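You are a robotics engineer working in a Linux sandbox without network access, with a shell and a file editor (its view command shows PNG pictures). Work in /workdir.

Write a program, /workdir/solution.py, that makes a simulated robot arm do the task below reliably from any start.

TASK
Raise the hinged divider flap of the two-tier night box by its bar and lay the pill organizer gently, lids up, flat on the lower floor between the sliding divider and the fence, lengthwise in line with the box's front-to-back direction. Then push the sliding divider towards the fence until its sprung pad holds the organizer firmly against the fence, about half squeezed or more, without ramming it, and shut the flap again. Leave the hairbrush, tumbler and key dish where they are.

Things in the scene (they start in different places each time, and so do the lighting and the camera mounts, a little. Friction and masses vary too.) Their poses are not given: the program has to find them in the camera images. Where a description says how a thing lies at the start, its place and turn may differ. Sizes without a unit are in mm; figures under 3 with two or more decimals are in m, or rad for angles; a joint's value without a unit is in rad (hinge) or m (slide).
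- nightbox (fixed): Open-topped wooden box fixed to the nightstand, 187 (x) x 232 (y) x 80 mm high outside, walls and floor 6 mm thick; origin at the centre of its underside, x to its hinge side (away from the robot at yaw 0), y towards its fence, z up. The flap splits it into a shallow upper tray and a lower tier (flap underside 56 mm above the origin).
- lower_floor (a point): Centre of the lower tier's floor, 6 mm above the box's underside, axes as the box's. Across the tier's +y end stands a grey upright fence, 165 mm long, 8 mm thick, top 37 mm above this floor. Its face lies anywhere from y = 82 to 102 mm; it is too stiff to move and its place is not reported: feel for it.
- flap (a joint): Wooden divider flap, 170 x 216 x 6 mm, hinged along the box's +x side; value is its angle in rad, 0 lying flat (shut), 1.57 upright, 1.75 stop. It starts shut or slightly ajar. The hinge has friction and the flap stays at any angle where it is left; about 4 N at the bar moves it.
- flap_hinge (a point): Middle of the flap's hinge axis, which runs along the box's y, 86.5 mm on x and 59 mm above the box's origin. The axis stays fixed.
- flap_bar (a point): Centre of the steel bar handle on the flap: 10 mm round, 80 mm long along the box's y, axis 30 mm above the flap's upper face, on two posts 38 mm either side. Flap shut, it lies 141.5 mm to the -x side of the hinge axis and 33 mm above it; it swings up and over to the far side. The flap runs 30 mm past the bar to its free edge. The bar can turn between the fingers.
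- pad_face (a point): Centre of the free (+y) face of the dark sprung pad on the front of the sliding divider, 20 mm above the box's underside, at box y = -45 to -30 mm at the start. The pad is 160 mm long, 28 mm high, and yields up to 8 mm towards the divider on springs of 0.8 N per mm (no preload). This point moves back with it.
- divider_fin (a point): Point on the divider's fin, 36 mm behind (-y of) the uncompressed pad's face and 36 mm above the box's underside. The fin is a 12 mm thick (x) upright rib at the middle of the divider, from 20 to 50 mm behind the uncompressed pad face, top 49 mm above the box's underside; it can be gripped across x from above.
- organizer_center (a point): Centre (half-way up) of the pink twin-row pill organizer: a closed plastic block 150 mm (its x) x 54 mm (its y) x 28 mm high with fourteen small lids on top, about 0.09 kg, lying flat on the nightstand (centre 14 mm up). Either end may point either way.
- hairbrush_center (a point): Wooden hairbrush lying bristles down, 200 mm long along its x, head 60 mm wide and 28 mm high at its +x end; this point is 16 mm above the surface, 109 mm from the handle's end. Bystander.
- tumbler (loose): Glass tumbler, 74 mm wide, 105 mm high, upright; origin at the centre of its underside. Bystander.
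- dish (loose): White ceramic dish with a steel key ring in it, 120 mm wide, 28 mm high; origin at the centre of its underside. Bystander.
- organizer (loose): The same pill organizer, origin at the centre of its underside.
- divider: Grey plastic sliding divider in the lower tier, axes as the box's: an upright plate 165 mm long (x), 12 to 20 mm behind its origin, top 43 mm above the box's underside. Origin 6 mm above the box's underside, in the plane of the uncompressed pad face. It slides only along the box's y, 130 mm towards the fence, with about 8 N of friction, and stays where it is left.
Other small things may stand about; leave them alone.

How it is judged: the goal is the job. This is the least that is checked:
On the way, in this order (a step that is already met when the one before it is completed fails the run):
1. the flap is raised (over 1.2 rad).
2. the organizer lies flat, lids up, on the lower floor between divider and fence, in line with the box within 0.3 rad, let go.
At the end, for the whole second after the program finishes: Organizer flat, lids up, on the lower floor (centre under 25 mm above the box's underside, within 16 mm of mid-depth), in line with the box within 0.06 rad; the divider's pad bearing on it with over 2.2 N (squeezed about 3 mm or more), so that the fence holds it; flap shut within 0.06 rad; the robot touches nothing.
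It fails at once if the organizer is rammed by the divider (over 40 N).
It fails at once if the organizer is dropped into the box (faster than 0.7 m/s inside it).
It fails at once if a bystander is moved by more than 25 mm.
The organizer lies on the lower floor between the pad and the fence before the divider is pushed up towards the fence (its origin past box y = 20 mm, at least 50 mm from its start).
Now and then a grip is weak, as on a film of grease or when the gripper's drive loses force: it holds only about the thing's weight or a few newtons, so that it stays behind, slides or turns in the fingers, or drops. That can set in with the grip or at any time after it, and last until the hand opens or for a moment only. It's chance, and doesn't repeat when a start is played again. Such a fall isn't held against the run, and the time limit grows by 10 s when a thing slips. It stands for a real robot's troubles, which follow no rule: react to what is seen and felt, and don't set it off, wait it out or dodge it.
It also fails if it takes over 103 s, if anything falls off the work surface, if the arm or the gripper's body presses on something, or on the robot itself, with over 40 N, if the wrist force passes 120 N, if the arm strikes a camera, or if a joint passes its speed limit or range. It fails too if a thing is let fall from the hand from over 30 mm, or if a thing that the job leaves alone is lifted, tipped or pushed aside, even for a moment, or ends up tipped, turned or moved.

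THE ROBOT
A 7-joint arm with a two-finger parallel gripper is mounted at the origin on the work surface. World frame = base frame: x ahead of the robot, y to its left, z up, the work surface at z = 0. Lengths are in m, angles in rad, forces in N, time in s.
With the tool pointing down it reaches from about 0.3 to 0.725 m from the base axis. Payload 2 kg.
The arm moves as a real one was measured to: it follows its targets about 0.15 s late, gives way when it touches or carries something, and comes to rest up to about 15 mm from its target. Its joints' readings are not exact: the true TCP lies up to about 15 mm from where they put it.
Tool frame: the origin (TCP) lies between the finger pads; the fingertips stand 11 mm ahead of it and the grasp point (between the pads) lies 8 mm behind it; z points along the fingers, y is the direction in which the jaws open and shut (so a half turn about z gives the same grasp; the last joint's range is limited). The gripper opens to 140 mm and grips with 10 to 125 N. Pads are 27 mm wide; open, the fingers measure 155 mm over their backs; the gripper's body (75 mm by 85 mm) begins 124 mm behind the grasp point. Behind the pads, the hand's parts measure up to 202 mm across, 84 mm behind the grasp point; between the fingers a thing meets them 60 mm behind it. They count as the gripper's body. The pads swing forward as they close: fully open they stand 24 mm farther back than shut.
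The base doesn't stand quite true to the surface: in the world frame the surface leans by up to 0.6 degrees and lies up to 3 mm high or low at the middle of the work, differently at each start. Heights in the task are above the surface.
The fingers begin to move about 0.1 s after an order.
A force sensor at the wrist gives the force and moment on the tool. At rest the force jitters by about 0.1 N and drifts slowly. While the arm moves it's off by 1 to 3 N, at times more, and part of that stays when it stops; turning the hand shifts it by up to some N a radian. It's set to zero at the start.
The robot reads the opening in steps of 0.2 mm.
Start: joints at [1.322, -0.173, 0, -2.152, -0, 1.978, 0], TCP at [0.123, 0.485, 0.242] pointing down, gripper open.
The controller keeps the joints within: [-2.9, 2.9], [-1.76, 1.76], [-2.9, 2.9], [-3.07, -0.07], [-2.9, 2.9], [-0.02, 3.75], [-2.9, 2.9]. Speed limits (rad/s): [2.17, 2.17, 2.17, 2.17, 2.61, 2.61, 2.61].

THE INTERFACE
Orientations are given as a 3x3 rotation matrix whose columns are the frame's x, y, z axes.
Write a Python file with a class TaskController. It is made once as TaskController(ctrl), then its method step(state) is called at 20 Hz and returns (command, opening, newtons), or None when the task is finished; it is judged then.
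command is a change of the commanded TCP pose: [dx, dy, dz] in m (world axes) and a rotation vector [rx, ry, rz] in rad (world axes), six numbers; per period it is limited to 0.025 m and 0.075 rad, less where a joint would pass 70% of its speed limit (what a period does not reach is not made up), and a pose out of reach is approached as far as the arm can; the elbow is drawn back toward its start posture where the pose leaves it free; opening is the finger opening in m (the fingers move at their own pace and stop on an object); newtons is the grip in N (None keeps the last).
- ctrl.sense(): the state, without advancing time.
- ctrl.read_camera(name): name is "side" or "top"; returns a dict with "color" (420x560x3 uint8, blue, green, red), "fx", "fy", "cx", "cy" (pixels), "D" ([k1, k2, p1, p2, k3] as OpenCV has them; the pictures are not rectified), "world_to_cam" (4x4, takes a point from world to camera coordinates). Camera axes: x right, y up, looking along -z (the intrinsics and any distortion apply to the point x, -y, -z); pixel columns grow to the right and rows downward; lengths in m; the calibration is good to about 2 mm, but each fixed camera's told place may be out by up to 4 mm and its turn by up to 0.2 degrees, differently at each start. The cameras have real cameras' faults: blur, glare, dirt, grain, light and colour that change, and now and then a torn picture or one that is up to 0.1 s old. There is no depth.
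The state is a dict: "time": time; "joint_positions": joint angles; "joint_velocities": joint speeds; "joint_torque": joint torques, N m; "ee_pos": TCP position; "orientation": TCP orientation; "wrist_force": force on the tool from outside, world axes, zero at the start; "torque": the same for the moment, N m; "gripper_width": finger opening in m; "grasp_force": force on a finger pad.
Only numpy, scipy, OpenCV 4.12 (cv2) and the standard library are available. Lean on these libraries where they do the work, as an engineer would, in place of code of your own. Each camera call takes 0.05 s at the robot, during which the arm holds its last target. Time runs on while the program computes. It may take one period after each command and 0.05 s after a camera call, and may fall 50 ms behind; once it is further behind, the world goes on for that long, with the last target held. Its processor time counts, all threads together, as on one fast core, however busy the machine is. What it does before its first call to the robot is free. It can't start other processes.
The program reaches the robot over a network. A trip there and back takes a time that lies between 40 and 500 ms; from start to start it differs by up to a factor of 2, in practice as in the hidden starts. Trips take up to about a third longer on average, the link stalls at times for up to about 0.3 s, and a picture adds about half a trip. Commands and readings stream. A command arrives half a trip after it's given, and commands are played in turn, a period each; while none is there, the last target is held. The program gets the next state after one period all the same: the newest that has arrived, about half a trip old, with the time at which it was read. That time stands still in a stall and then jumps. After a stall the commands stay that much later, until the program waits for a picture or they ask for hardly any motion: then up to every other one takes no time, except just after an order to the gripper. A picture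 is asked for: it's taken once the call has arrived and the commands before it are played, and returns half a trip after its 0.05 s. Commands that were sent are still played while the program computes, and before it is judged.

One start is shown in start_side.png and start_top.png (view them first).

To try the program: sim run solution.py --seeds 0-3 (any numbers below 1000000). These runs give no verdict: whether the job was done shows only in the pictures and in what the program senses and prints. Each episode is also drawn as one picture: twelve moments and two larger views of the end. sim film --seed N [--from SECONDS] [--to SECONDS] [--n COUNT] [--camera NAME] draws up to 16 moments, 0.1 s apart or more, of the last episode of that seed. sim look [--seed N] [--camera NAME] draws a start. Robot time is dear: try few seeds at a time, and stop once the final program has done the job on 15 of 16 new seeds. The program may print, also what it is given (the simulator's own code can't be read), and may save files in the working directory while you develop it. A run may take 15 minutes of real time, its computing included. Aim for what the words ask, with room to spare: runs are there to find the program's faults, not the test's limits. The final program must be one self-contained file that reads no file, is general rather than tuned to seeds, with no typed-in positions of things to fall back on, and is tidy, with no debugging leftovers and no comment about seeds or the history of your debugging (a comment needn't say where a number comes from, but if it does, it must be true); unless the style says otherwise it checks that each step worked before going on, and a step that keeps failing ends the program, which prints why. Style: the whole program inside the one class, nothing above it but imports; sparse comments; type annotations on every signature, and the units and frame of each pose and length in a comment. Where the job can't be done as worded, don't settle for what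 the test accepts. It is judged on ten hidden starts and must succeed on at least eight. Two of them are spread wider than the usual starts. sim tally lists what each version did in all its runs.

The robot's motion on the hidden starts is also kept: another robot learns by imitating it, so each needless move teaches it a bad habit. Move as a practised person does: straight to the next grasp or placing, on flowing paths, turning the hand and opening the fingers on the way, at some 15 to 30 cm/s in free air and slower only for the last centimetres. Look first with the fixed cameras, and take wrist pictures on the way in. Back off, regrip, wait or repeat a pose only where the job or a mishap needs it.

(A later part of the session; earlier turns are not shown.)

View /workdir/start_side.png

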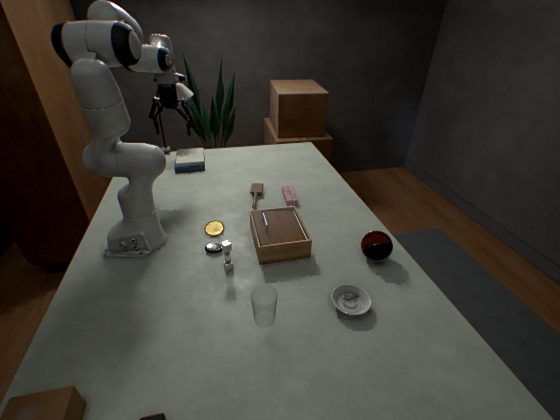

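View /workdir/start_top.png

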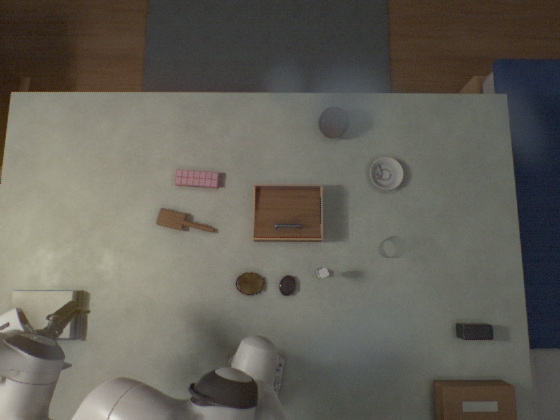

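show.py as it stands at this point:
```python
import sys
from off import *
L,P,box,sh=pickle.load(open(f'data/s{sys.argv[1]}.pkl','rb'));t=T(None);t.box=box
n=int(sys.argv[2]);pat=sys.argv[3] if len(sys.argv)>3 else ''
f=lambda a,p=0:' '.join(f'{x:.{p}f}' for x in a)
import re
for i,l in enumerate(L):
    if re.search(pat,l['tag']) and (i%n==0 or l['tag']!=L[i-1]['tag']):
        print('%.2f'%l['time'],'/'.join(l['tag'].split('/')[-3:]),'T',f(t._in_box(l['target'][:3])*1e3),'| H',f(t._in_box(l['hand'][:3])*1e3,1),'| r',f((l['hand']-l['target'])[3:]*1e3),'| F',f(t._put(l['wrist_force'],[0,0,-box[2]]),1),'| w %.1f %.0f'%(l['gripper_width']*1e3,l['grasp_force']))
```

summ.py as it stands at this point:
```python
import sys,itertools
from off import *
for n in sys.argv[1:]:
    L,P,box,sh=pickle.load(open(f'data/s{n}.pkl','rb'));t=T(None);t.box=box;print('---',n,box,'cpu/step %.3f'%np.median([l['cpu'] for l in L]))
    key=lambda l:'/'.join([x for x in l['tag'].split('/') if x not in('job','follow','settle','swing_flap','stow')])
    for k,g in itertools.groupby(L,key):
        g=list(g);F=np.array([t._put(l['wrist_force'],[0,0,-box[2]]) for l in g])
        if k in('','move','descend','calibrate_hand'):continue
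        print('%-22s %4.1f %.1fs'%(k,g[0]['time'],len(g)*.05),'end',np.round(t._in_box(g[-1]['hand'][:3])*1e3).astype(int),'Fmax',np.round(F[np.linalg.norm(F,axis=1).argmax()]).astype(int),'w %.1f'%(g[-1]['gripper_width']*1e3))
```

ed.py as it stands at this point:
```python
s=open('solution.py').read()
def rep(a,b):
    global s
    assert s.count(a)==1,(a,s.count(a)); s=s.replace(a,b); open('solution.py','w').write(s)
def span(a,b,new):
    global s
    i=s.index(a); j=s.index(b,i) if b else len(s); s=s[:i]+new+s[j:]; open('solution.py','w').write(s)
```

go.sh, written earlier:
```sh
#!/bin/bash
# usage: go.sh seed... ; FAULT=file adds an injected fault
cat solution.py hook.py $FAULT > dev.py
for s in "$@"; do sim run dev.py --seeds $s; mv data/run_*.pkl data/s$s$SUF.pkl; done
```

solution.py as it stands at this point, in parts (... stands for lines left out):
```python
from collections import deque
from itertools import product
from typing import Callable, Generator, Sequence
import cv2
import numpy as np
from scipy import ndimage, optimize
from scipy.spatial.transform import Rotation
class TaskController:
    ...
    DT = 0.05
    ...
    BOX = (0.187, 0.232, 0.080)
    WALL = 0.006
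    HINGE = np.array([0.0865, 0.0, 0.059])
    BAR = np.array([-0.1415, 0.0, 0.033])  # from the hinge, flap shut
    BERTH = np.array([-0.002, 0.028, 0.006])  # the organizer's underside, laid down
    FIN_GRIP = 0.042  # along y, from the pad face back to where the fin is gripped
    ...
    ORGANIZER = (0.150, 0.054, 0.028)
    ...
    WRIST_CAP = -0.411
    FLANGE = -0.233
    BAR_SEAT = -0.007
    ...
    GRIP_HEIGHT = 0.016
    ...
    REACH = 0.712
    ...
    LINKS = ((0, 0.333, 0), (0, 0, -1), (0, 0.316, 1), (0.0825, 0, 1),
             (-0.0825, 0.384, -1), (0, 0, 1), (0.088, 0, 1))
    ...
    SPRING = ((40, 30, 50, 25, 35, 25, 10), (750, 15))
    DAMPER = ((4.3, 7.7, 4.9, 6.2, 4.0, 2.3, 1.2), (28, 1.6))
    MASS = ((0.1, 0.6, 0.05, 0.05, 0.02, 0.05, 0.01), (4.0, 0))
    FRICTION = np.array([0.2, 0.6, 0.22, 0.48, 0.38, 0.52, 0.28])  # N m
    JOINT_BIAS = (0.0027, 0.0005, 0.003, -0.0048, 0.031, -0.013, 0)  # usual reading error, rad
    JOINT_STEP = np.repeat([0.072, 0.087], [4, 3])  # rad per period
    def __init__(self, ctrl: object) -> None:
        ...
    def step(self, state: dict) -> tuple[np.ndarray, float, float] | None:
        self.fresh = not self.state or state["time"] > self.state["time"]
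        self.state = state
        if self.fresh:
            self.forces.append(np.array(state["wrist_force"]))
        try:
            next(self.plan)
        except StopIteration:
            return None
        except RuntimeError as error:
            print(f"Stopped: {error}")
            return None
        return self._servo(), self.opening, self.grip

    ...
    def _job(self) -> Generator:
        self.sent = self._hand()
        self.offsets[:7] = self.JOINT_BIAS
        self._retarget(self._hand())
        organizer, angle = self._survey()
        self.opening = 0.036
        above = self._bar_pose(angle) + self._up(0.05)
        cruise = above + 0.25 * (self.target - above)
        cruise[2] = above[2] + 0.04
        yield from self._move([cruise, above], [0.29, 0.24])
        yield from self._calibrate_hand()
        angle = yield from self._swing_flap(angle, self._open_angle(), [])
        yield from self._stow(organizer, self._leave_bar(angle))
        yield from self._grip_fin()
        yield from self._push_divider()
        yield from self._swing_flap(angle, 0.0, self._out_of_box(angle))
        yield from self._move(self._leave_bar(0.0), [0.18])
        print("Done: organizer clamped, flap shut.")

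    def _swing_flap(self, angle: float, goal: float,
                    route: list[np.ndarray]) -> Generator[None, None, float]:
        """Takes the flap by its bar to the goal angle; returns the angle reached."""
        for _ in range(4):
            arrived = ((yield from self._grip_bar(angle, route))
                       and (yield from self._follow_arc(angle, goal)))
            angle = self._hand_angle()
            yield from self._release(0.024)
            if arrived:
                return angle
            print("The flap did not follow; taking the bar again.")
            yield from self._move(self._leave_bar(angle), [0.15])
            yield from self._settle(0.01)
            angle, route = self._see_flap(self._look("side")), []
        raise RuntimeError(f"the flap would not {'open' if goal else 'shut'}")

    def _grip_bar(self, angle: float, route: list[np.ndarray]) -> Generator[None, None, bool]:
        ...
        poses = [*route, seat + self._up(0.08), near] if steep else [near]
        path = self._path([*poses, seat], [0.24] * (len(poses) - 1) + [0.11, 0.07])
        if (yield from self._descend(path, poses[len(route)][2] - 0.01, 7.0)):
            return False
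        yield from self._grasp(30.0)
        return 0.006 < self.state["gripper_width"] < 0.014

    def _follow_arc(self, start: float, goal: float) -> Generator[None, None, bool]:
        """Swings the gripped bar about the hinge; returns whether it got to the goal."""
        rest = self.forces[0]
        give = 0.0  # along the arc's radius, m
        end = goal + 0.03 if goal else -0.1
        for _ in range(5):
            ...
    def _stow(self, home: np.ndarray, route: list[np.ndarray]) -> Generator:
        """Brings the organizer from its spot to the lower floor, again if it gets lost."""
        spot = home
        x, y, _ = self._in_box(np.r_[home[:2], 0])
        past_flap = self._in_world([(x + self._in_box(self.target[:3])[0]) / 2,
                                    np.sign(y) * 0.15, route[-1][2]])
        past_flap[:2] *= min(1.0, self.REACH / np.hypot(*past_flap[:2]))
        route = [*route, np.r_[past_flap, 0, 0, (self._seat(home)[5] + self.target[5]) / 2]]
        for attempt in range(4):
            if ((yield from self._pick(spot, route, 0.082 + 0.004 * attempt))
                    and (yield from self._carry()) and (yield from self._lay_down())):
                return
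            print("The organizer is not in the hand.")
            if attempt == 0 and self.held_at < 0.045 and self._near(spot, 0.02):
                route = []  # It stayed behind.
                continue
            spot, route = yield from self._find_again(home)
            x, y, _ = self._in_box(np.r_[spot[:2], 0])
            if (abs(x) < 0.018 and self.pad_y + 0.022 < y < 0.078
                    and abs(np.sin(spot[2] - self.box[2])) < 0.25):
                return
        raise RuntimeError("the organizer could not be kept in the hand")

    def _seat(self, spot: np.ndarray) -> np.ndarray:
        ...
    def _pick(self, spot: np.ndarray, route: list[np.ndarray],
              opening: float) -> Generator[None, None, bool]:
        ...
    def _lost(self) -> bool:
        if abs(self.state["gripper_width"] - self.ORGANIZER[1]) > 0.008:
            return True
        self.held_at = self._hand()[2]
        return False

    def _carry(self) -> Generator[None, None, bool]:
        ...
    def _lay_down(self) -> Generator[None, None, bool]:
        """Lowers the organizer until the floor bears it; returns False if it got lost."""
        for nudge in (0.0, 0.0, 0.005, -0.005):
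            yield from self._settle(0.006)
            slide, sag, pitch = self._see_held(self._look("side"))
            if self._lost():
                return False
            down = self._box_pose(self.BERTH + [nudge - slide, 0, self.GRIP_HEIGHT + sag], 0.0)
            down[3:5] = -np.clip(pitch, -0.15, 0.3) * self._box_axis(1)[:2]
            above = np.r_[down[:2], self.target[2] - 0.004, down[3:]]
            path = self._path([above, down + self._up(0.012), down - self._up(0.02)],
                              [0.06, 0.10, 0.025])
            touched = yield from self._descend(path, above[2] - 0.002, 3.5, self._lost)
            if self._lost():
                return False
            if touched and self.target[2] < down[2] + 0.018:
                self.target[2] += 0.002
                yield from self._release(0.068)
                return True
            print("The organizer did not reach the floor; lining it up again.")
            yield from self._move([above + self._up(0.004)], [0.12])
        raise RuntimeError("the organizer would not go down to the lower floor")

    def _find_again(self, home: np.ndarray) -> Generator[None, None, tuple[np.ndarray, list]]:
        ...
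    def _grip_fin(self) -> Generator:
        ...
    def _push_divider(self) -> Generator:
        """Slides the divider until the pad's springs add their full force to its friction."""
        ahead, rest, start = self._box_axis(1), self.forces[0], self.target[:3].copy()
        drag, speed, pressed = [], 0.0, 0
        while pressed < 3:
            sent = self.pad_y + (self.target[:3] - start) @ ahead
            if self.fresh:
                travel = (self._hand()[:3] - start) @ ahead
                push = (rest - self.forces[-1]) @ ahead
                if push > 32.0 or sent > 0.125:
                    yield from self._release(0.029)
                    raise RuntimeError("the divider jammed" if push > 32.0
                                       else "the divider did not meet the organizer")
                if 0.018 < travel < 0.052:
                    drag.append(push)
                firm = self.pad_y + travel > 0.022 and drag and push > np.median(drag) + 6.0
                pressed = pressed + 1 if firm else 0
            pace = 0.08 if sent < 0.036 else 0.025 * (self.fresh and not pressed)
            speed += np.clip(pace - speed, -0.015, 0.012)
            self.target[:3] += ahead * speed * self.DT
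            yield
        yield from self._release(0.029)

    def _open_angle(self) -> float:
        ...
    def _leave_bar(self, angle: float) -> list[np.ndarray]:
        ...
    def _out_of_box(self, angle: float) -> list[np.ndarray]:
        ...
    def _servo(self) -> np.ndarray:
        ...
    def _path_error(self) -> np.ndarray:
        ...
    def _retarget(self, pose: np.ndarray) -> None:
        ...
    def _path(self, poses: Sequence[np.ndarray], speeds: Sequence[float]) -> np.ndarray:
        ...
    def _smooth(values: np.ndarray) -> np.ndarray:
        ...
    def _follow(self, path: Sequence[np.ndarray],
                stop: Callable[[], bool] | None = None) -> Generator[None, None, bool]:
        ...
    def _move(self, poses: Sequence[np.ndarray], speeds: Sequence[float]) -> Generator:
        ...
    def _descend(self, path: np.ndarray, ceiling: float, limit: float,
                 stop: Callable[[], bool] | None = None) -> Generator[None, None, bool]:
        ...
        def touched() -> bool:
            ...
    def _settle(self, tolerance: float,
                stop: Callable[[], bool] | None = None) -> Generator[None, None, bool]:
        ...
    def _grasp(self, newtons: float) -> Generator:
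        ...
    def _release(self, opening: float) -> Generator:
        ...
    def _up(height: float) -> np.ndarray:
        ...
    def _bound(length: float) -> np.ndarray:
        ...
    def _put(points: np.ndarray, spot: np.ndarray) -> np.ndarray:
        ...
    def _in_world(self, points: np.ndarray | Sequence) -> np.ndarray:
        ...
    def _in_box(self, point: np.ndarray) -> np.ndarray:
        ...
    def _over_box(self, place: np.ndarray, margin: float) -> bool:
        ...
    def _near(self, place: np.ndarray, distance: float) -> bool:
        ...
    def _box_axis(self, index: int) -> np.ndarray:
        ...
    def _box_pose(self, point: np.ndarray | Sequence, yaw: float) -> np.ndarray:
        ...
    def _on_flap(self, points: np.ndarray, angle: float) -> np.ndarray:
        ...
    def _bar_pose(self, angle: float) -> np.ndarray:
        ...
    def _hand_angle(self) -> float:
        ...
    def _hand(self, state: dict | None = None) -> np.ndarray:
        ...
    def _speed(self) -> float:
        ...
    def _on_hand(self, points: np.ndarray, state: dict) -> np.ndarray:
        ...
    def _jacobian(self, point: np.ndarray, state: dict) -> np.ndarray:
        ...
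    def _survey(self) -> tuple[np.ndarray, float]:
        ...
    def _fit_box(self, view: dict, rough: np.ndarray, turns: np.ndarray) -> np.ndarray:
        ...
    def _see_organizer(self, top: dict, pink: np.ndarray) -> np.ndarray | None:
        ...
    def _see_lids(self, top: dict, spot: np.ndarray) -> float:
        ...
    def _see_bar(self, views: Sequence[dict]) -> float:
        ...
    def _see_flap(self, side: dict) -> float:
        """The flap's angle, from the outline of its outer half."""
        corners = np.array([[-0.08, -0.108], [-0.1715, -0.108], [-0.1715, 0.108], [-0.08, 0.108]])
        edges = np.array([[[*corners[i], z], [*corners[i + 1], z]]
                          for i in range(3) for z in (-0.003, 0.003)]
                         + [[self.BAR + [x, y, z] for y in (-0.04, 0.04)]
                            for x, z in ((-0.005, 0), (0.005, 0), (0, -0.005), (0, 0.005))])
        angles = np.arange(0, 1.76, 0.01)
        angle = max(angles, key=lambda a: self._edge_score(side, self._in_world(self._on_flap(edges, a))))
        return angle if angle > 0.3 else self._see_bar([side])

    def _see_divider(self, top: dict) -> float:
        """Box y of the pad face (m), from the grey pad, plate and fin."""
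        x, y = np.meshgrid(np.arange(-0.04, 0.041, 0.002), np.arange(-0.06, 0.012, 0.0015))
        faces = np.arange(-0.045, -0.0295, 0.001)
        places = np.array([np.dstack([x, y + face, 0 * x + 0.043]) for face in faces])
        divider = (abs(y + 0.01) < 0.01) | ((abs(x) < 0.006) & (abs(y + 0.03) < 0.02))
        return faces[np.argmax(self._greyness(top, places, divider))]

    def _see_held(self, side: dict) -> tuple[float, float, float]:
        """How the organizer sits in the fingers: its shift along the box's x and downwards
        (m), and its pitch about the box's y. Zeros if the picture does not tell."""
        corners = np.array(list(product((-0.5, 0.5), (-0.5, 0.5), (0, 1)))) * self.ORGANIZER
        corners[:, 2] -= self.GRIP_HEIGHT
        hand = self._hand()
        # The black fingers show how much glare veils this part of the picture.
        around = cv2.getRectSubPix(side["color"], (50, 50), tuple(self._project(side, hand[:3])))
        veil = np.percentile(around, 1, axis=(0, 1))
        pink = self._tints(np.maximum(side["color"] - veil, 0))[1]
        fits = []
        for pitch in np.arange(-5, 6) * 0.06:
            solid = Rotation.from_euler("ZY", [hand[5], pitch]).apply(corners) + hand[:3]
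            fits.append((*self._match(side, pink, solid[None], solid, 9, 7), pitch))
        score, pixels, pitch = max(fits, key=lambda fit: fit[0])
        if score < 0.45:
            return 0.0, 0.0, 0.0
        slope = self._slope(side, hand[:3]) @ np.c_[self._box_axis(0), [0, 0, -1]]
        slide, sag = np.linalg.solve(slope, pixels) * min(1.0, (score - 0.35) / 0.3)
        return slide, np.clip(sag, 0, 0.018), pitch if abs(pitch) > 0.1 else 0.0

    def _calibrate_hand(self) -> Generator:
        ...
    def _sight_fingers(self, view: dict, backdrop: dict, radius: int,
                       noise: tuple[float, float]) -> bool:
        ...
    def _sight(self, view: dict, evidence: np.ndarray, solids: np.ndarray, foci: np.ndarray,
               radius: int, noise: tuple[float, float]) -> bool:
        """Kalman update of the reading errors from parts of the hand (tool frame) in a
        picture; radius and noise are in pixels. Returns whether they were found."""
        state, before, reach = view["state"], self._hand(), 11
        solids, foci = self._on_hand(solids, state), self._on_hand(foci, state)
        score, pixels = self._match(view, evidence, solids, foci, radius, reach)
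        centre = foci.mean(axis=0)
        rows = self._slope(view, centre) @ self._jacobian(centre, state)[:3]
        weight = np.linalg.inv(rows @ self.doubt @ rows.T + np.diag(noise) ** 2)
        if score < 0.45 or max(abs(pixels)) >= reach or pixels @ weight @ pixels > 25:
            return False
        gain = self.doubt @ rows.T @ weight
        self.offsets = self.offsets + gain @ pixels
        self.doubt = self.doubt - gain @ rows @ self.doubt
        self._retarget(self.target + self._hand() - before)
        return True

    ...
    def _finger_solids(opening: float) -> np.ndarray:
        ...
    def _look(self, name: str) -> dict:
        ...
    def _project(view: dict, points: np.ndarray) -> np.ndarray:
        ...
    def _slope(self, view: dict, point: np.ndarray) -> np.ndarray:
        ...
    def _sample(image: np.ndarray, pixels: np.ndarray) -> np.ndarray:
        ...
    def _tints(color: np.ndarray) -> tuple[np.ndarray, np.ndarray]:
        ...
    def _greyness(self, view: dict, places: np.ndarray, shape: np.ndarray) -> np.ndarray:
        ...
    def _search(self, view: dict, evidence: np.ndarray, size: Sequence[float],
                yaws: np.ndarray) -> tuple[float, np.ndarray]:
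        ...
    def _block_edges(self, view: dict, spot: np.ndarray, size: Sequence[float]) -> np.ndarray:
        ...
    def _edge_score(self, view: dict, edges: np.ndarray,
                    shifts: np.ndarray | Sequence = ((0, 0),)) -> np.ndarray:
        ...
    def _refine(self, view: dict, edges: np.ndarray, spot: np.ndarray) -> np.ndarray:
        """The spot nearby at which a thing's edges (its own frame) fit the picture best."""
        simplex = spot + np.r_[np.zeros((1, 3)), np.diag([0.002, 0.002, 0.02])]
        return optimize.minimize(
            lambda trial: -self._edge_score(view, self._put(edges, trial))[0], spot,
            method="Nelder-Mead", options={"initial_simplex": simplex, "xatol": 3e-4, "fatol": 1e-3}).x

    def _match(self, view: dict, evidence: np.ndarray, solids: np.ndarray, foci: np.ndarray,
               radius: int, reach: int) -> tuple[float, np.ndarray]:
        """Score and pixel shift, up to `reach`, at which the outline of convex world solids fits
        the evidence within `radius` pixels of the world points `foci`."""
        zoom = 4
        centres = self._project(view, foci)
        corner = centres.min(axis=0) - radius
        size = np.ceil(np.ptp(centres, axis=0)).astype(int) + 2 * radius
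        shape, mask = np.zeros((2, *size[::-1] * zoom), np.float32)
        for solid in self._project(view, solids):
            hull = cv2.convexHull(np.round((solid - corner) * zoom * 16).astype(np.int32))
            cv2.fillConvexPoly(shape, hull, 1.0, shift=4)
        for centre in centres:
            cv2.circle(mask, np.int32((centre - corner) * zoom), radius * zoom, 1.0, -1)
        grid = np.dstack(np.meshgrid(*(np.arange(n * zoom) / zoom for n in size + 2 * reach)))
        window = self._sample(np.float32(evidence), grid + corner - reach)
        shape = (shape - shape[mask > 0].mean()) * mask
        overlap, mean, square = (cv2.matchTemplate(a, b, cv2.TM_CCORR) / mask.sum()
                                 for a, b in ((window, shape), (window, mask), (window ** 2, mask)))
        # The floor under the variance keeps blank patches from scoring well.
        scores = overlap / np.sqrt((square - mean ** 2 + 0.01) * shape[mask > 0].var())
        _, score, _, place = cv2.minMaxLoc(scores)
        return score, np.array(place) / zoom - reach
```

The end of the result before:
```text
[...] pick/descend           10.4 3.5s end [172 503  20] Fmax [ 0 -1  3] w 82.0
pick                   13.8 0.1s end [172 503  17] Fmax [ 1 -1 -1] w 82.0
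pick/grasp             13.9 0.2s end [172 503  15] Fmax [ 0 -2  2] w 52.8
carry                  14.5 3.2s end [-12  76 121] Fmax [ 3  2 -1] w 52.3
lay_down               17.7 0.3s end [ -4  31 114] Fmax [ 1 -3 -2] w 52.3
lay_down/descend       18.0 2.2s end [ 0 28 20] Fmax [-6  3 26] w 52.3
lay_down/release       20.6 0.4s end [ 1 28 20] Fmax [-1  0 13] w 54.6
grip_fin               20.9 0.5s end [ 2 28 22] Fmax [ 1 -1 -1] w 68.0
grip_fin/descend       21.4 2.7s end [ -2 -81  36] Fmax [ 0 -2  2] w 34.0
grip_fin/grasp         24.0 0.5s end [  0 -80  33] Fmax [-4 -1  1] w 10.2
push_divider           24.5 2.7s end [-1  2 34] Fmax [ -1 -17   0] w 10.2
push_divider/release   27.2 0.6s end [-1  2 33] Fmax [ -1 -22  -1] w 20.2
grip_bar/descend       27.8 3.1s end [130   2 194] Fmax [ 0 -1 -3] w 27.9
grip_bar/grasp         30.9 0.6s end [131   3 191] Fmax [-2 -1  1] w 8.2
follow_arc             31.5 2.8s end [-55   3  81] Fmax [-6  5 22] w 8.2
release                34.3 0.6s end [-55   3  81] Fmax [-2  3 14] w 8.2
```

```bash
cd /workdir; python3 show.py 123 1 lay_down | tail -22 | cut -d' ' -f1,3- | head -16; sed -i 's/if score < 0.45 or max/if score < 0.5 or max/' solution.py
cat > f0.py <<'E'
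def fault(s,r):
    d=s.__dict__.setdefault('F',dict(i=0,n=0)); tag=s.tag(); b=s._in_box(s.target[:3])
    if d['n']==0 and d['i']<len(FL) and FL[d['i']][0](tag,b) and len(s.L)>d.get('k',0)+40:
        _,d['w'],d['n']=FL[d['i']]; d['i']+=1; d['k']=len(s.L); print('INJECT',d['i'],round(s.state['time'],1))
    if d['n']: d['n']-=1; return r[0],d['w'],r[2]
    return r
TaskController.fault=fault
E
cat > f1.py <<'E'
FL=[(lambda t,b:'follow_arc' in t and b[2]>.14,.016,6),(lambda t,b:'carry' in t,.06,12),(lambda t,b:'carry' in t and b[2]>.11,.062,3),(lambda t,b:'lay_down/desc' in t and b[2]<.105,.062,3),(lambda t,b:'push_div' in t and b[1]>-.04,.0135,40)]
E
SUF=f FAULT="f0.py f1.py" ./go.sh 6 | grep -v -e fit_box -e match; python3 summ.py 6f
```

```text
19.83 T -0 28 25 | H -0.2 27.1 36.7 | r -1 4 -1 | F 0.5 -0.3 -1.5 | w 52.3 44
19.89 T -0 28 24 | H -0.1 27.2 34.2 | r -0 4 -0 | F 0.6 -0.7 -1.3 | w 52.3 44
19.92 T -0 28 23 | H -0.1 27.3 33.3 | r -0 4 -0 | F 0.7 -0.7 -0.8 | w 52.3 44
19.99 T -0 28 21 | H -0.2 27.5 31.2 | r -0 4 -0 | F 0.7 -0.5 -0.4 | w 52.3 44
20.04 T -0 28 20 | H -0.2 27.7 30.1 | r 0 4 0 | F 1.1 -0.4 -0.2 | w 52.3 44
20.09 T -0 28 19 | H -0.3 27.8 28.9 | r 0 4 0 | F 1.3 -0.5 -0.7 | w 52.3 44
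20.14 T -0 28 18 | H -0.4 28.0 27.7 | r 1 4 1 | F 0.8 -0.5 -0.8 | w 52.3 44
20.18 T -0 28 16 | H -0.5 28.1 26.9 | r 1 3 1 | F 0.9 -0.4 -0.7 | w 52.3 44
20.23 T -0 28 15 | H -0.5 28.2 25.7 | r 1 3 1 | F 0.6 -0.2 -1.1 | w 52.3 44
20.29 T -0 28 14 | H -0.6 28.3 23.9 | r 1 3 1 | F 0.5 -1.1 -1.1 | w 52.3 44
20.34 T -0 28 13 | H -0.7 28.3 22.6 | r 1 3 1 | F 0.9 -0.9 -1.2 | w 52.3 44
20.39 T -0 28 11 | H -0.7 28.3 21.3 | r 1 3 1 | F 0.6 -0.3 -1.0 | w 52.3 44
20.44 T -0 28 10 | H -0.6 28.3 20.0 | r 1 2 1 | F -6.3 2.8 25.9 | w 52.3 47
20.48 T -0 28 9 | H 0.1 28.2 20.2 | r 0 0 1 | F 1.2 -0.7 1.4 | w 52.3 44
20.54 T -0 28 8 | H 0.3 28.2 20.1 | r 0 -0 1 | F -0.0 -0.4 4.2 | w 52.3 44
20.58 T -0 28 22 | H 0.3 28.1 20.1 | r 1 -1 1 | F -0.1 -0.2 5.4 | w 52.3 44
seed 6: ran (63.43 s, 1.1 s of it while the program computed)
  peaks (forces smoothed over 0.04 s; joint_speed as a share of its limit): {'wrist_N': 18.26, 'joint_speed': 0.48}
  printed:
    0.5 _see_organizer [0.3741 0.232  2.0578]
    0.5 _see_bar 0.0
    INJECT 1 7.4
    13.9 _see_divider -0.045
    INJECT 2 14.1
    The organizer is not in the hand.
    17.8 _see_organizer [0.3749 0.2343 2.0612]
    17.8 _see_lids 0.13021249
    INJECT 3 22.8
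    The organizer is not in the hand.
    25.9 _see_organizer [0.3791 0.2304 2.1144]
    25.9 _see_lids 0.14014065
    The organizer is not in the hand.
    33.5 _see_organizer [0.3866 0.2337 2.1068]
    33.5 _see_lids 0.13600111
    41.5 _see_held [-0.0028  0.      0.    ]
    INJECT 4 42.0
    The organizer is not in the hand.
    44.9 _see_organizer [ 0.4859 -0.0772  3.0534]
    44.9 _see_lids 0.09119874
    INJECT 5 50.2
    Done: organizer clamped, flap shut.
seed 6 drawn, picture: /workdir/pics/film_16_6.png
1 run
--- 6f [ 0.4902 -0.1336 -0.0634] cpu/step 0.002
grip_bar/descend        4.3 1.2s end [-56  -1  87] Fmax [-2  0  1] w 36.0
grip_bar/grasp          6.4 0.5s end [-55  -1  85] Fmax [1 0 5] w 8.2
follow_arc              6.8 2.3s end [128  -1 199] Fmax [-14  -1  10] w 7.9
release                 9.1 0.5s end [130   0 199] Fmax [-2  0  8] w 13.8
pick                    9.6 0.6s end [134   1 207] Fmax [ 0  0 -2] w 24.0
pick/descend           10.2 3.2s end [-140  358   17] Fmax [-2 -1  2] w 82.0
pick                   13.5 0.1s end [-140  358   16] Fmax [-2  0  0] w 82.0
pick/grasp             13.5 0.2s end [-140  359   15] Fmax [-1  0 -1] w 52.8
carry                  14.1 1.2s end [-141  356   85] Fmax [-2  0  2] w 54.1
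find_again/move        15.2 2.1s end [-94  -7 192] Fmax [-1  3  2] w 0.0
pick/descend           17.3 3.6s end [-139  360   19] Fmax [-3  3  0] w 85.9
pick/grasp             21.5 0.7s end [-139  362   16] Fmax [-3 -1  0] w 52.4
carry                  22.2 1.3s end [-136  353  122] Fmax [-1  0  4] w 56.0
find_again/move        23.5 2.0s end [-97 -17 192] Fmax [-2  1  2] w 0.0
pick/descend           25.5 3.4s end [-135  356   17] Fmax [1 3 0] w 90.0
pick/grasp             29.5 0.5s end [-135  357   15] Fmax [0 2 0] w 52.4
carry                  29.9 0.8s end [-132  357   44] Fmax [-1  0 -3] w 47.6
find_again/move        30.7 2.5s end [-105  -44  193] Fmax [-1 -1  3] w 0.0
pick/descend           33.2 3.6s end [-128  360   17] Fmax [-3  1  2] w 94.0
pick/grasp             37.2 0.7s end [-129  361   15] Fmax [-2 -1  3] w 52.4
carry                  37.9 2.8s end [-27  95 118] Fmax [-3  2  1] w 52.4
lay_down               40.6 0.5s end [ -3  34 114] Fmax [ 2 -2 -1] w 52.4
lay_down/descend       41.1 0.9s end [-2 29 98] Fmax [ 1 -1 -2] w 58.0
find_again/move        42.5 2.1s end [-113  289  180] Fmax [ 1 -2 -5] w 0.0
grip_fin/descend       44.5 3.8s end [ -2 -88  36] Fmax [ 3  0 -1] w 34.0
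grip_fin/grasp         48.9 0.7s end [  0 -86  32] Fmax [-3 -1  1] w 10.4
push_divider           49.5 3.2s end [-1 12 31] Fmax [ -2 -14   0] w 13.4
push_divider/release   52.6 0.7s end [-1 12 31] Fmax [ -1 -18  -1] w 20.4
grip_bar/descend       53.3 3.2s end [130   0 194] Fmax [-1 -5 -7] w 27.9
grip_bar/grasp         56.5 0.6s end [130   1 191] Fmax [0 1 0] w 8.2
follow_arc             57.0 2.9s end [-55   1  82] Fmax [-6  0 11] w 8.2
release                59.9 0.6s end [-55   1  82] Fmax [-3  0 14] w 8.2
```

```bash
cd /workdir; python3 - <<'E'
from ed import *
rep("        spot = home\n","        spot, seen = home, True\n")
rep("for attempt in range(4):","for attempt in range(6):")
rep("0.082 + 0.004 * attempt","0.09 if attempt else 0.082")
rep("""            if attempt == 0 and self.held_at < 0.045 and self._near(spot, 0.02):
                route = []  # It stayed behind.
                continue
            spot, route = yield from self._find_again(home)
""","""            if seen and self.held_at < 0.05 and self._near(spot, 0.02):
                route, seen = [], False  # It stayed behind.
                continue
            (spot, route), seen = (yield from self._find_again(home)), True
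""")
rep("        self.held_at = self._hand()[2]\n",'        if self.state["grasp_force"] > 0.2:\n            self.held_at = self._hand()[2]\n')
rep('''            slide, sag, pitch = self._see_held(self._look("side"))
            if self._lost():
                return False
''','''            held = self._see_held(self._look("side"))
            if self._lost() or (held is None and self.state["grasp_force"] < 0.2):
                return False
            slide, sag, pitch = held or (0.0, 0.0, 0.0)
''')
rep("-> tuple[float, float, float]:","-> tuple[float, float, float] | None:")
rep("Zeros if the picture","None if the picture")
rep("            return 0.0, 0.0, 0.0\n","            return None\n")
rep("[0.06, 0.10, 0.025]","[0.06, 0.10, 0.022]")
E
cat > f2.py <<'E'
FL=[(lambda t,b:'follow_arc' in t and b[2]>.13,.05,7),(lambda t,b:'carry' in t,.06,12),(lambda t,b:'carry' in t and b[1]<.21,.062,3),(lambda t,b:'follow_arc' in t and b[2]<.16,.016,60)]
E
SUF=f FAULT="f0.py f2.py" ./go.sh 7 | grep -v -e fit_box -e match; python3 summ.py 7f
```

```text
seed 7: ran (52.82 s, 0.71 s of it while the program computed)
  peaks (forces smoothed over 0.04 s; joint_speed as a share of its limit): {'wrist_N': 20.22, 'joint_speed': 0.58}
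  printed:
    0.4 _see_organizer [0.6166 0.2347 0.204 ]
    0.4 _see_bar 0.03
    INJECT 1 6.6
    The flap did not follow; taking the bar again.
    9.2 _see_bar 0.14
    9.2 _see_flap 0.14
    19.2 _see_divider -0.03899999999999999
    INJECT 2 19.4
    The organizer is not in the hand.
    INJECT 3 23.9
    The organizer is not in the hand.
    26.6 _see_organizer [0.4921 0.0843 3.0625]
    26.6 _see_lids 0.10198212
    32.4 _see_held [0.0048 0.     0.    ]
    INJECT 4 46.6
    Done: organizer clamped, flap shut.
seed 7 drawn, picture: /workdir/pics/film_17_7.png
1 run
--- 7f [ 0.4626 -0.0918 -0.1326] cpu/step 0.003
grip_bar/descend        3.9 1.2s end [-54   0  93] Fmax [0 0 2] w 36.0
grip_bar/grasp          5.7 0.4s end [-52  -1  90] Fmax [-1  1 10] w 8.1
follow_arc              6.1 1.2s end [  9   0 172] Fmax [-2 -1 -7] w 13.1
release                 7.3 0.5s end [ 38   0 178] Fmax [4 1 3] w 14.0
grip_bar/descend        8.9 2.4s end [-51   0 120] Fmax [-1 -1  1] w 36.0
grip_bar/grasp         11.6 0.7s end [-46   0 105] Fmax [ 13   1 -12] w 8.2
follow_arc             12.3 2.3s end [126  -2 196] Fmax [-7  0 11] w 8.2
release                14.6 0.6s end [127  -2 195] Fmax [-2  0  7] w 9.1
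pick                   15.2 0.6s end [127  -1 195] Fmax [ 0  0 -1] w 24.0
pick/descend           15.8 3.0s end [110 345  19] Fmax [-1 -2 -3] w 82.0
pick                   18.7 0.1s end [110 345  17] Fmax [ 0 -1 -1] w 82.0
pick/grasp             18.8 0.2s end [110 344  16] Fmax [ 0 -1  0] w 52.8
carry                  19.4 1.0s end [112 346  94] Fmax [ 0 -1 -2] w 48.0
pick/descend           20.3 1.7s end [110 345  18] Fmax [-2 -5  0] w 90.0
pick/grasp             22.0 0.5s end [109 345  16] Fmax [-3 -4  2] w 52.4
carry                  22.4 2.0s end [  1 184 128] Fmax [ 0 -1 -4] w 52.1
find_again/move        24.4 1.9s end [-103  -51  197] Fmax [ 0 -5 -1] w 0.0
pick/descend           26.3 2.9s end [  6 179  19] Fmax [ 0 -4  1] w 90.0
pick/grasp             29.6 0.5s end [  6 180  16] Fmax [-1 -1  0] w 52.4
carry                  30.1 1.9s end [ -8  69 119] Fmax [-1 -1  4] w 52.4
lay_down               31.9 0.3s end [ -6  34 117] Fmax [ 0 -2 -1] w 52.4
lay_down/descend       32.2 2.1s end [-7 26 21] Fmax [-1 -1  5] w 52.4
lay_down/release       34.6 0.3s end [-7 26 21] Fmax [-2 -2 10] w 56.4
grip_fin               34.9 0.5s end [-5 27 23] Fmax [ 0 -2 -1] w 68.0
grip_fin/descend       35.4 2.6s end [ -1 -82  35] Fmax [-2 -2  1] w 34.0
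grip_fin/grasp         38.0 0.4s end [  2 -81  33] Fmax [-7 -4 10] w 10.2
push_divider           38.4 2.9s end [ 2 10 34] Fmax [ -1 -18   3] w 10.2
push_divider/release   41.3 0.5s end [ 2 10 34] Fmax [ -1 -20   4] w 12.5
grip_bar/descend       41.7 3.2s end [127  -1 194] Fmax [ 1 -1 -3] w 27.9
grip_bar/grasp         44.9 0.6s end [128  -1 192] Fmax [0 0 3] w 8.2
follow_arc             45.5 4.0s end [-55   1  73] Fmax [-1  0  8] w 15.9
release                49.5 0.6s end [-55   1  73] Fmax [-2  0 12] w 15.9
```

```bash
cd /workdir; python3 - <<'E'
from ed import *
rep("""        angle = max(angles, key=lambda a: self._edge_score(side, self._in_world(self._on_flap(edges, a))))
""","""        scores = [self._edge_score(side, self._in_world(self._on_flap(edges, a))) for a in angles]
        angle = angles[np.argmax(scores)]
""")
rep("max(fits, key=lambda fit: fit[0])","fits[np.argmax([fit[0] for fit in fits])]")
span("        simplex = spot +","    def _match",'''
        def misfit(trial: np.ndarray) -> float:
            return -self._edge_score(view, self._put(edges, trial))[0]

        simplex = spot + np.r_[np.zeros((1, 3)), np.diag([0.002, 0.002, 0.02])]
        options = {"initial_simplex": simplex, "xatol": 3e-4, "fatol": 1e-3}
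        return optimize.minimize(misfit, spot, method="Nelder-Mead", options=options).x

''')
rep("        yield from self._stow(organizer, self._leave_bar(angle))\n",'        print(f"Flap raised to {angle:.2f} rad.")\n        yield from self._stow(organizer, self._leave_bar(angle))\n        print("Organizer on the lower floor.")\n')
rep("            yield\n        yield from self._release(0.029)\n",'''            yield
        print(f"Pad squeezed: {push:.1f} N against {np.median(drag):.1f} N of friction, "
              f"divider at box y = {self.pad_y + travel:.3f} m.")
        yield from self._release(0.029)
''')
rep("Done: organizer clamped, flap shut.","Flap shut.")
E
awk 'length>100{print FILENAME": "FNR}' solution.py; sed -n 1,470p solution.py
```

```text
solution.py: 438
solution.py: 729
solution.py: 748
from collections import deque
from itertools import product
from typing import Callable, Generator, Sequence

import cv2
import numpy as np
from scipy import ndimage, optimize
from scipy.spatial.transform import Rotation


class TaskController:
    """Stows the pill organizer in the night box.

    Units are m, rad, N and s throughout. A pose is (x, y, z, roll, pitch, yaw) in the
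    world frame, as intrinsic XYZ angles; a hand pose with zero angles points down.
    A spot is (x, y, yaw) on the work surface, in the world frame.
    """

    DT = 0.05

    # Sizes and places in the box frame, m.
    BOX = (0.187, 0.232, 0.080)
    WALL = 0.006
    HINGE = np.array([0.0865, 0.0, 0.059])
    BAR = np.array([-0.1415, 0.0, 0.033])  # from the hinge, flap shut
    BERTH = np.array([-0.002, 0.028, 0.006])  # the organizer's underside, laid down
    FIN_GRIP = 0.042  # along y, from the pad face back to where the fin is gripped
    # Size in the organizer's own frame, m.
    ORGANIZER = (0.150, 0.054, 0.028)
    # Along the tool's z from the TCP, m.
    WRIST_CAP = -0.411
    FLANGE = -0.233
    BAR_SEAT = -0.007
    # Height of the TCP over the underside of the gripped organizer, m.
    GRIP_HEIGHT = 0.016

    # From the base axis, with the hand pointing down at the raised flap's height, m.
    REACH = 0.712
    # Modified DH rows of the arm: length (m), offset (m), twist (quarter turns).
    LINKS = ((0, 0.333, 0), (0, 0, -1), (0, 0.316, 1), (0.0825, 0, 1),
             (-0.0825, 0.384, -1), (0, 0, 1), (0.088, 0, 1))
    # The arm's impedance: per joint (N m, rad, s), and at the flange (linear, angular).
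    SPRING = ((40, 30, 50, 25, 35, 25, 10), (750, 15))
    DAMPER = ((4.3, 7.7, 4.9, 6.2, 4.0, 2.3, 1.2), (28, 1.6))
    MASS = ((0.1, 0.6, 0.05, 0.05, 0.02, 0.05, 0.01), (4.0, 0))
    FRICTION = np.array([0.2, 0.6, 0.22, 0.48, 0.38, 0.52, 0.28])  # N m
    JOINT_BIAS = (0.0027, 0.0005, 0.003, -0.0048, 0.031, -0.013, 0)  # usual reading error, rad
    JOINT_STEP = np.repeat([0.072, 0.087], [4, 3])  # rad per period

    def __init__(self, ctrl: object) -> None:
        self.ctrl = ctrl
        self.state: dict = {}
        self.fresh = True
        self.opening, self.grip = 0.14, 30.0  # m, N
        self.box = np.zeros(3)  # spot
        self.camera_shift = {"top": np.zeros(3), "side": np.zeros(3)}  # world, m
        self.first: dict[str, dict] = {}  # each camera's picture of the start
        self.pad_y: float | None = None  # box y of the pad face before it is pushed, m
        self.held_at = 0.0  # world z of the hand when it last held the organizer, m
        self.offsets = np.zeros(10)  # reading errors: 7 joints (rad), base (world, m)
        self.doubt = np.diag(np.repeat([0.006, 0.014, 0.003], [4, 3, 3]) ** 2)  # their covariance
        self.target = np.zeros(6)  # hand pose wanted
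        self.sent = np.zeros(6)  # hand pose commanded so far
        self.trim = np.zeros(6)  # integral correction of the hand pose
        self.slack = np.zeros(7)  # side each joint's friction acts on, -1 to 1
        self.free = True  # the hand is not held by the box
        self.rates = np.zeros(7)  # joint speeds wanted, rad/s
        self.expected: deque = deque(maxlen=12)  # hand poses, lagged as the arm lags
        self.forces: deque = deque(maxlen=10)  # world, N
        self.plan = self._job()

    def step(self, state: dict) -> tuple[np.ndarray, float, float] | None:
        self.fresh = not self.state or state["time"] > self.state["time"]
        self.state = state
        if self.fresh:
            self.forces.append(np.array(state["wrist_force"]))
        try:
            next(self.plan)
        except StopIteration:
            return None
        except RuntimeError as error:
            print(f"Stopped: {error}")
            return None
        return self._servo(), self.opening, self.grip

    # ---- The job ----

    def _job(self) -> Generator:
        self.sent = self._hand()
        self.offsets[:7] = self.JOINT_BIAS
        self._retarget(self._hand())
        organizer, angle = self._survey()
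        self.opening = 0.036
        above = self._bar_pose(angle) + self._up(0.05)
        cruise = above + 0.25 * (self.target - above)
        cruise[2] = above[2] + 0.04
        yield from self._move([cruise, above], [0.29, 0.24])
        yield from self._calibrate_hand()
        angle = yield from self._swing_flap(angle, self._open_angle(), [])
        print(f"Flap raised to {angle:.2f} rad.")
        yield from self._stow(organizer, self._leave_bar(angle))
        print("Organizer on the lower floor.")
        yield from self._grip_fin()
        yield from self._push_divider()
        yield from self._swing_flap(angle, 0.0, self._out_of_box(angle))
        yield from self._move(self._leave_bar(0.0), [0.18])
        print("Flap shut.")

    def _swing_flap(self, angle: float, goal: float,
                    route: list[np.ndarray]) -> Generator[None, None, float]:
        """Takes the flap by its bar to the goal angle; returns the angle reached."""
        for _ in range(4):
            arrived = ((yield from self._grip_bar(angle, route))
                       and (yield from self._follow_arc(angle, goal)))
            angle = self._hand_angle()
            yield from self._release(0.024)
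            if arrived:
                return angle
            print("The flap did not follow; taking the bar again.")
            yield from self._move(self._leave_bar(angle), [0.15])
            yield from self._settle(0.01)
            angle, route = self._see_flap(self._look("side")), []
        raise RuntimeError(f"the flap would not {'open' if goal else 'shut'}")

    def _grip_bar(self, angle: float, route: list[np.ndarray]) -> Generator[None, None, bool]:
        seat = self._bar_pose(angle)
        # On a steep flap one finger has to pass between flap and bar.
        steep = angle > 0.9
        seat[:3] += self._box_axis(0) * (0.002 if steep else 0.0)
        self.opening = 0.028 if steep else 0.036
        near = seat + self._up(0.035)
        poses = [*route, seat + self._up(0.08), near] if steep else [near]
        path = self._path([*poses, seat], [0.24] * (len(poses) - 1) + [0.11, 0.07])
        if (yield from self._descend(path, poses[len(route)][2] - 0.01, 7.0)):
            return False
        yield from self._grasp(30.0)
        return 0.006 < self.state["gripper_width"] < 0.014

    def _follow_arc(self, start: float, goal: float) -> Generator[None, None, bool]:
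        """Swings the gripped bar about the hinge; returns whether it got to the goal."""
        rest = self.forces[0]
        give = 0.0  # along the arc's radius, m
        end = goal + 0.03 if goal else -0.1
        for _ in range(5):
            brake = start if goal else min(start, 0.1)
            sweep = np.r_[np.arange(start, brake, -0.052),
                          np.arange(brake, end, 0.052 if goal else -0.013), end]
            for angle in np.r_[self._smooth(sweep), [end] * 12]:
                pose = self._bar_pose(angle)
                radial = pose[:3] - self._in_world(self.HINGE)
                radial /= np.linalg.norm(radial)
                force = self.forces[-1] - rest
                excess = force @ radial - np.clip(force @ radial, -3, 3)
                give = np.clip(give + 6e-5 * excess, -0.015, 0.015)
                self.target = pose + np.r_[give * radial, 0, 0, 0]
                yield
                if self.state["gripper_width"] < 0.004 or np.linalg.norm(force) > 35.0:
                    return False
                if goal:
                    if angle == end and self._speed() < 0.012 and self._hand_angle() > goal - 0.04:
                        return True
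                elif force[2] > 8.0 and self._speed() < 0.012 and self._hand_angle() < 0.05:
                    return True
            start, end = end, end + (0.04 if goal else -0.05)
        return False

    def _stow(self, home: np.ndarray, route: list[np.ndarray]) -> Generator:
        """Brings the organizer from its spot to the lower floor, again if it gets lost."""
        spot, seen = home, True
        x, y, _ = self._in_box(np.r_[home[:2], 0])
        past_flap = self._in_world([(x + self._in_box(self.target[:3])[0]) / 2,
                                    np.sign(y) * 0.15, route[-1][2]])
        past_flap[:2] *= min(1.0, self.REACH / np.hypot(*past_flap[:2]))
        route = [*route, np.r_[past_flap, 0, 0, (self._seat(home)[5] + self.target[5]) / 2]]
        for attempt in range(6):
            if ((yield from self._pick(spot, route, 0.09 if attempt else 0.082))
                    and (yield from self._carry()) and (yield from self._lay_down())):
                return
            print("The organizer is not in the hand.")
            if seen and self.held_at < 0.05 and self._near(spot, 0.02):
                route, seen = [], False  # It stayed behind.
                continue
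            (spot, route), seen = (yield from self._find_again(home)), True
            x, y, _ = self._in_box(np.r_[spot[:2], 0])
            if (abs(x) < 0.018 and self.pad_y + 0.022 < y < 0.078
                    and abs(np.sin(spot[2] - self.box[2])) < 0.25):
                return
        raise RuntimeError("the organizer could not be kept in the hand")

    def _seat(self, spot: np.ndarray) -> np.ndarray:
        """Hand pose that grips the organizer at a spot, with the least turning overall."""
        yaw = self.box[2] + (spot[2] - self.box[2] + 0.8) % np.pi - 0.8
        floor = self.BERTH[2] if self._over_box(spot, 0.0) else 0.0
        return np.array([*spot[:2], floor + self.GRIP_HEIGHT, 0, 0, yaw])

    def _pick(self, spot: np.ndarray, route: list[np.ndarray],
              opening: float) -> Generator[None, None, bool]:
        seat = self._seat(spot)
        above = seat + self._up(min(0.11, [self.target, *route][-1][2] - seat[2]))
        path = self._path([*route, above, seat + self._up(0.03), seat],
                          [0.26] * (len(route) + 1) + [0.16, 0.07])
        crest = int(np.argmax(path[:, 2] > path[:, 2].max() - 0.001))
        yield from self._follow(path[:crest])
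        self.opening, self.held_at, self.free = opening, np.inf, True
        if (yield from self._descend(path[crest:], 0.11, 6.0)):
            if self.target[2] > seat[2] + 0.008:
                return False
            self.target[2] += 0.008
        if self.pad_y is None:
            # The arm is clear of the box now: look while the fingers close.
            self.opening = 0.0
            yield
            self.pad_y = self._see_divider(self._look("top"))
        yield from self._grasp(40.0)
        return not self._lost()

    def _lost(self) -> bool:
        if abs(self.state["gripper_width"] - self.ORGANIZER[1]) > 0.008:
            return True
        if self.state["grasp_force"] > 0.2:
            self.held_at = self._hand()[2]
        return False

    def _carry(self) -> Generator[None, None, bool]:
        self.free = True
        hover = self._box_pose(self.BERTH + [-0.002, 0, 0.095 + self.GRIP_HEIGHT], 0.0)
        lifted = np.r_[self.target[:2], hover[2] + 0.015, self.target[3:]]
        route = [lifted, hover]
        x, y, _ = self._in_box(lifted[:3])
        if x > -0.06 and abs(y) > 0.14:
            # Keep the turning organizer clear of the raised flap's side edge.
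            turn = np.clip(np.arctan2(x + 0.02, abs(y) - 0.19), 0.5, 1.4)
            bend = np.sign(y) * (0.108 + 0.105 * np.tan(turn / 2))
            route.insert(1, self._box_pose([-0.026, bend, lifted[2] - 0.005],
                                           0.35 * (lifted[5] - hover[5])))
        path = self._path(route, [0.2] + [0.24] * (len(route) - 1))
        return not (yield from self._follow(path, self._lost))

    def _lay_down(self) -> Generator[None, None, bool]:
        """Lowers the organizer until the floor bears it; returns False if it got lost."""
        for nudge in (0.0, 0.0, 0.005, -0.005):
            yield from self._settle(0.006)
            held = self._see_held(self._look("side"))
            if self._lost() or (held is None and self.state["grasp_force"] < 0.2):
                return False
            slide, sag, pitch = held or (0.0, 0.0, 0.0)
            down = self._box_pose(self.BERTH + [nudge - slide, 0, self.GRIP_HEIGHT + sag], 0.0)
            down[3:5] = -np.clip(pitch, -0.15, 0.3) * self._box_axis(1)[:2]
            above = np.r_[down[:2], self.target[2] - 0.004, down[3:]]
            path = self._path([above, down + self._up(0.012), down - self._up(0.02)],
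                              [0.06, 0.10, 0.022])
            touched = yield from self._descend(path, above[2] - 0.002, 3.5, self._lost)
            if self._lost():
                return False
            if touched and self.target[2] < down[2] + 0.018:
                self.target[2] += 0.002
                yield from self._release(0.068)
                return True
            print("The organizer did not reach the floor; lining it up again.")
            yield from self._move([above + self._up(0.004)], [0.12])
        raise RuntimeError("the organizer would not go down to the lower floor")

    def _find_again(self, home: np.ndarray) -> Generator[None, None, tuple[np.ndarray, list]]:
        """Clears the top camera's view; returns the organizer's spot and a route back to it."""
        self.free = True
        lookouts = [np.r_[home[:2], 0.18, self.target[3:]],
                    np.r_[self._in_world([-0.12, -0.1, 0.2]), self.target[3:]]]
        front = np.r_[self._in_world([-0.06, 0.15, 0.18]), self.target[3:]]
        for lookout in lookouts[::1 if self._over_box(self._hand(), 0.02) else -1]:
            raised = np.r_[self.target[:2], max(self.target[2], 0.14), self.target[3:]]
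            yield from self._move([raised, front, lookout], [0.2, 0.25, 0.25])
            top = self._look("top")
            spot = self._see_organizer(top, self._tints(top["color"])[1])
            if spot is not None:
                if self._see_lids(top, spot) < 0.02:
                    raise RuntimeError("the organizer fell and no longer lies lids up")
                return spot, [front]
        raise RuntimeError("the organizer fell and cannot be found")

    def _grip_fin(self) -> Generator:
        seat = self._box_pose([0, self.pad_y - self.FIN_GRIP, 0.034], np.pi / 2)
        opening = 0.034
        for _ in range(4):
            lifted = np.r_[self.target[:2], max(self.target[2], 0.085), self.target[3:]]
            path = self._path([lifted, seat + self._up(0.078), seat + self._up(0.035), seat],
                              [0.17, 0.22, 0.12, 0.07])
            clear = int(np.argmax(path[:, 2] > 0.07))
            yield from self._follow(path[:clear])
            self.opening = opening
            touched = yield from self._descend(path[clear:], 0.1, 7.0)
            if touched and self.target[2] > 0.045:
                on_wall = self.target[2] > 0.075
                seat[:3] += self._box_axis(1) * (0.006 if on_wall else -0.004)
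                opening = 0.046
            else:
                yield from self._grasp(40.0)
                if 0.006 < self.state["gripper_width"] < 0.017:
                    return
                yield from self._release(opening)
                seat[:3] += self._box_axis(1) * 0.008
            print("The divider's fin was missed; trying again.")
        raise RuntimeError("the divider's fin could not be gripped")

    def _push_divider(self) -> Generator:
        """Slides the divider until the pad's springs add their full force to its friction."""
        ahead, rest, start = self._box_axis(1), self.forces[0], self.target[:3].copy()
        drag, speed, pressed = [], 0.0, 0
        while pressed < 3:
            sent = self.pad_y + (self.target[:3] - start) @ ahead
            if self.fresh:
                travel = (self._hand()[:3] - start) @ ahead
                push = (rest - self.forces[-1]) @ ahead
                if push > 32.0 or sent > 0.125:
                    yield from self._release(0.029)
                    raise RuntimeError("the divider jammed" if push > 32.0
                                       else "the divider did not meet the organizer")
                if 0.018 < travel < 0.052:
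                    drag.append(push)
                firm = self.pad_y + travel > 0.022 and drag and push > np.median(drag) + 6.0
                pressed = pressed + 1 if firm else 0
            pace = 0.08 if sent < 0.036 else 0.025 * (self.fresh and not pressed)
            speed += np.clip(pace - speed, -0.015, 0.012)
            self.target[:3] += ahead * speed * self.DT
            yield
        print(f"Pad squeezed: {push:.1f} N against {np.median(drag):.1f} N of friction, "
              f"divider at box y = {self.pad_y + travel:.3f} m.")
        yield from self._release(0.029)

    def _open_angle(self) -> float:
        """A little past upright; less if a leaning hand would then meet the flap's edge."""
        angles = np.arange(1.63, 1.52, -0.01)
        return next((a for a in angles if a + np.hypot(*self._bar_pose(a)[3:5]) < 1.68), angles[-1])

    def _leave_bar(self, angle: float) -> list[np.ndarray]:
        return [self.target + self._up(0.08 if angle > 0.6 else 0.06)]

    def _out_of_box(self, angle: float) -> list[np.ndarray]:
        """Hand poses from inside the box up to the edge of the raised flap."""
        height = self._bar_pose(angle)[2] + 0.085
        return [self.target + self._up(0.07), self._box_pose([0.02, 0, height], np.pi / 2)]

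    # ---- Motion ----

    def _servo(self) -> np.ndarray:
        """The command that makes the true hand follow the target: it leads by as much as the
        arm's springs must stretch to overcome friction, damping and inertia."""
        jacobian = self._jacobian(self.state["ee_pos"], self.state)
        arm = jacobian[:, :7]
        if self.free and np.linalg.norm(arm @ self.rates / self._bound(1.0)) > 0.11:
            self.trim *= 0.95
        elif self.free and self.fresh:
            error = np.clip(self._path_error(), -self._bound(0.006), self._bound(0.006))
            self.trim = np.clip(self.trim + 0.05 * error, -self._bound(0.015), self._bound(0.015))
        stride = 0.4 * (self.target - self.expected[-1])
        self.expected.append(self.expected[-1] + stride)
        rates = np.linalg.pinv(arm) @ stride / self.DT
        self.slack = np.clip(0.7 * self.slack + np.clip(rates / 0.012, -1, 1), -1, 1)
        flange = self._on_hand(np.array([0, 0, self.FLANGE]), self.state)
        flange = self._jacobian(flange, self.state)[:, :7]
        spring, damper, mass = (np.diag(joints) + flange.T * np.repeat(tool, 3) @ flange
                                for joints, tool in (self.SPRING, self.DAMPER, self.MASS))
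        torque = self.FRICTION * self.slack + damper @ rates + mass @ (rates - self.rates) / self.DT
        self.rates = rates
        wanted = (self.expected[-1] - jacobian @ self.offsets + self.trim
                  + arm @ np.linalg.solve(spring, torque))
        change = wanted - self.sent
        change /= max(1.0, np.linalg.norm(change[:3]) / 0.024, np.linalg.norm(change[3:]) / 0.072,
                      max(abs(np.linalg.pinv(arm) @ change) / self.JOINT_STEP))
        before = Rotation.from_euler("XYZ", self.sent[3:])
        self.sent = self.sent + change
        after = Rotation.from_euler("XYZ", self.sent[3:])
        return np.r_[change[:3], (after * before.inv()).as_rotvec()]

    def _path_error(self) -> np.ndarray:
        """Pose error to the nearest recently expected pose, as the link's delay varies."""
        recent = np.array(self.expected)[-12:-2]
        errors = ndimage.zoom(recent, (8, 1), order=1, mode="nearest") - self._hand()
        return errors[np.argmin(np.linalg.norm(errors / self._bound(1.0), axis=1))]

    def _retarget(self, pose: np.ndarray) -> None:
        self.target = pose.copy()
        self.expected.extend([pose.copy()] * self.expected.maxlen)

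    def _path(self, poses: Sequence[np.ndarray], speeds: Sequence[float]) -> np.ndarray:
        """One hand pose per period through the given poses (speeds in m/s), corners rounded."""
        knots = np.array([self.target, *poses])
        legs = np.diff(knots, axis=0)
        wrist = legs[:, 5] - np.diff(np.arctan2(knots[:, 1], knots[:, 0]))
        spans = np.max([np.linalg.norm(legs[:, :3], axis=1) / speeds,
                        np.linalg.norm(legs[:, 3:], axis=1) / 1.25, abs(wrist) / 1.5], axis=0)
        times = np.r_[0, np.cumsum(spans + 1e-6)]
        ticks = np.linspace(0, times[-1], int(times[-1] / self.DT) + 2)
        return np.column_stack([self._smooth(np.interp(ticks, times, k)) for k in knots.T])

    @staticmethod
    def _smooth(values: np.ndarray) -> np.ndarray:
        window = np.hanning(11)[1:-1]
        return np.convolve(np.pad(values, (7, 8), "edge"), window / window.sum(), "valid")

    def _follow(self, path: Sequence[np.ndarray],
                stop: Callable[[], bool] | None = None) -> Generator[None, None, bool]:
        """Plays the path; returns whether stop() cut it short."""
        for pose in path:
            self.target = pose.copy()
            yield
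            if stop and stop():
                return True
        return False

    def _move(self, poses: Sequence[np.ndarray], speeds: Sequence[float]) -> Generator:
        yield from self._follow(self._path(poses, speeds))

    def _descend(self, path: np.ndarray, ceiling: float, limit: float,
                 stop: Callable[[], bool] | None = None) -> Generator[None, None, bool]:
        """Plays a path that ends downwards and lets the hand arrive. Below the ceiling (world
        z, m) an upward force over the limit (N) ends it; returns whether it ended early."""
        rest = np.median(self.forces, axis=0)[2]

        def touched() -> bool:
            nonlocal rest
            if self._hand()[2] > ceiling or not self._near(path[-1], 0.025):
                rest = np.median(self.forces, axis=0)[2]
            elif min(self.forces[-1][2], self.forces[-2][2]) - rest > limit:
                return True
            return bool(stop and stop())

        if not ((yield from self._follow(path, touched))
                or (yield from self._settle(0.004, touched))):
            return False
        self._retarget(np.r_[self.target[:2], self._hand()[2], self.target[3:]])
        return True

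    def _settle(self, tolerance: float,
                stop: Callable[[], bool] | None = None) -> Generator[None, None, bool]:
        """Waits, a second at most, for the hand to be slow and within tolerance (m);
        returns whether stop() cut that short."""
        for _ in range(20):
            if np.linalg.norm((self.target - self._hand())[:3]) < tolerance and self._speed() < 0.03:
                break
            yield
            if stop and stop():
                return True
        return False

    def _grasp(self, newtons: float) -> Generator:
        self.opening, self.grip, self.free = 0.0, newtons, False
        start = width = self.state["gripper_width"]
        for _ in range(30):
            yield
            if self.fresh:
                before, width = width, self.state["gripper_width"]
                begun = width < start - 0.002 or self.state["grasp_force"] > newtons / 2
                if begun and before - width < 0.0004:
                    return

    def _release(self, opening: float) -> Generator:
        """Takes the strain out of the arm and opens the fingers (m)."""
        if not self.free:
            self._retarget(self.target + 0.8 * (self._hand() - self.target))
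            yield from self._follow([self.target] * 2)
        self.opening = opening
        for _ in range(25):
            yield
            if self.state["gripper_width"] > opening - 0.008:
                break
        self.free = True

    # ---- Geometry ----

    @staticmethod
```

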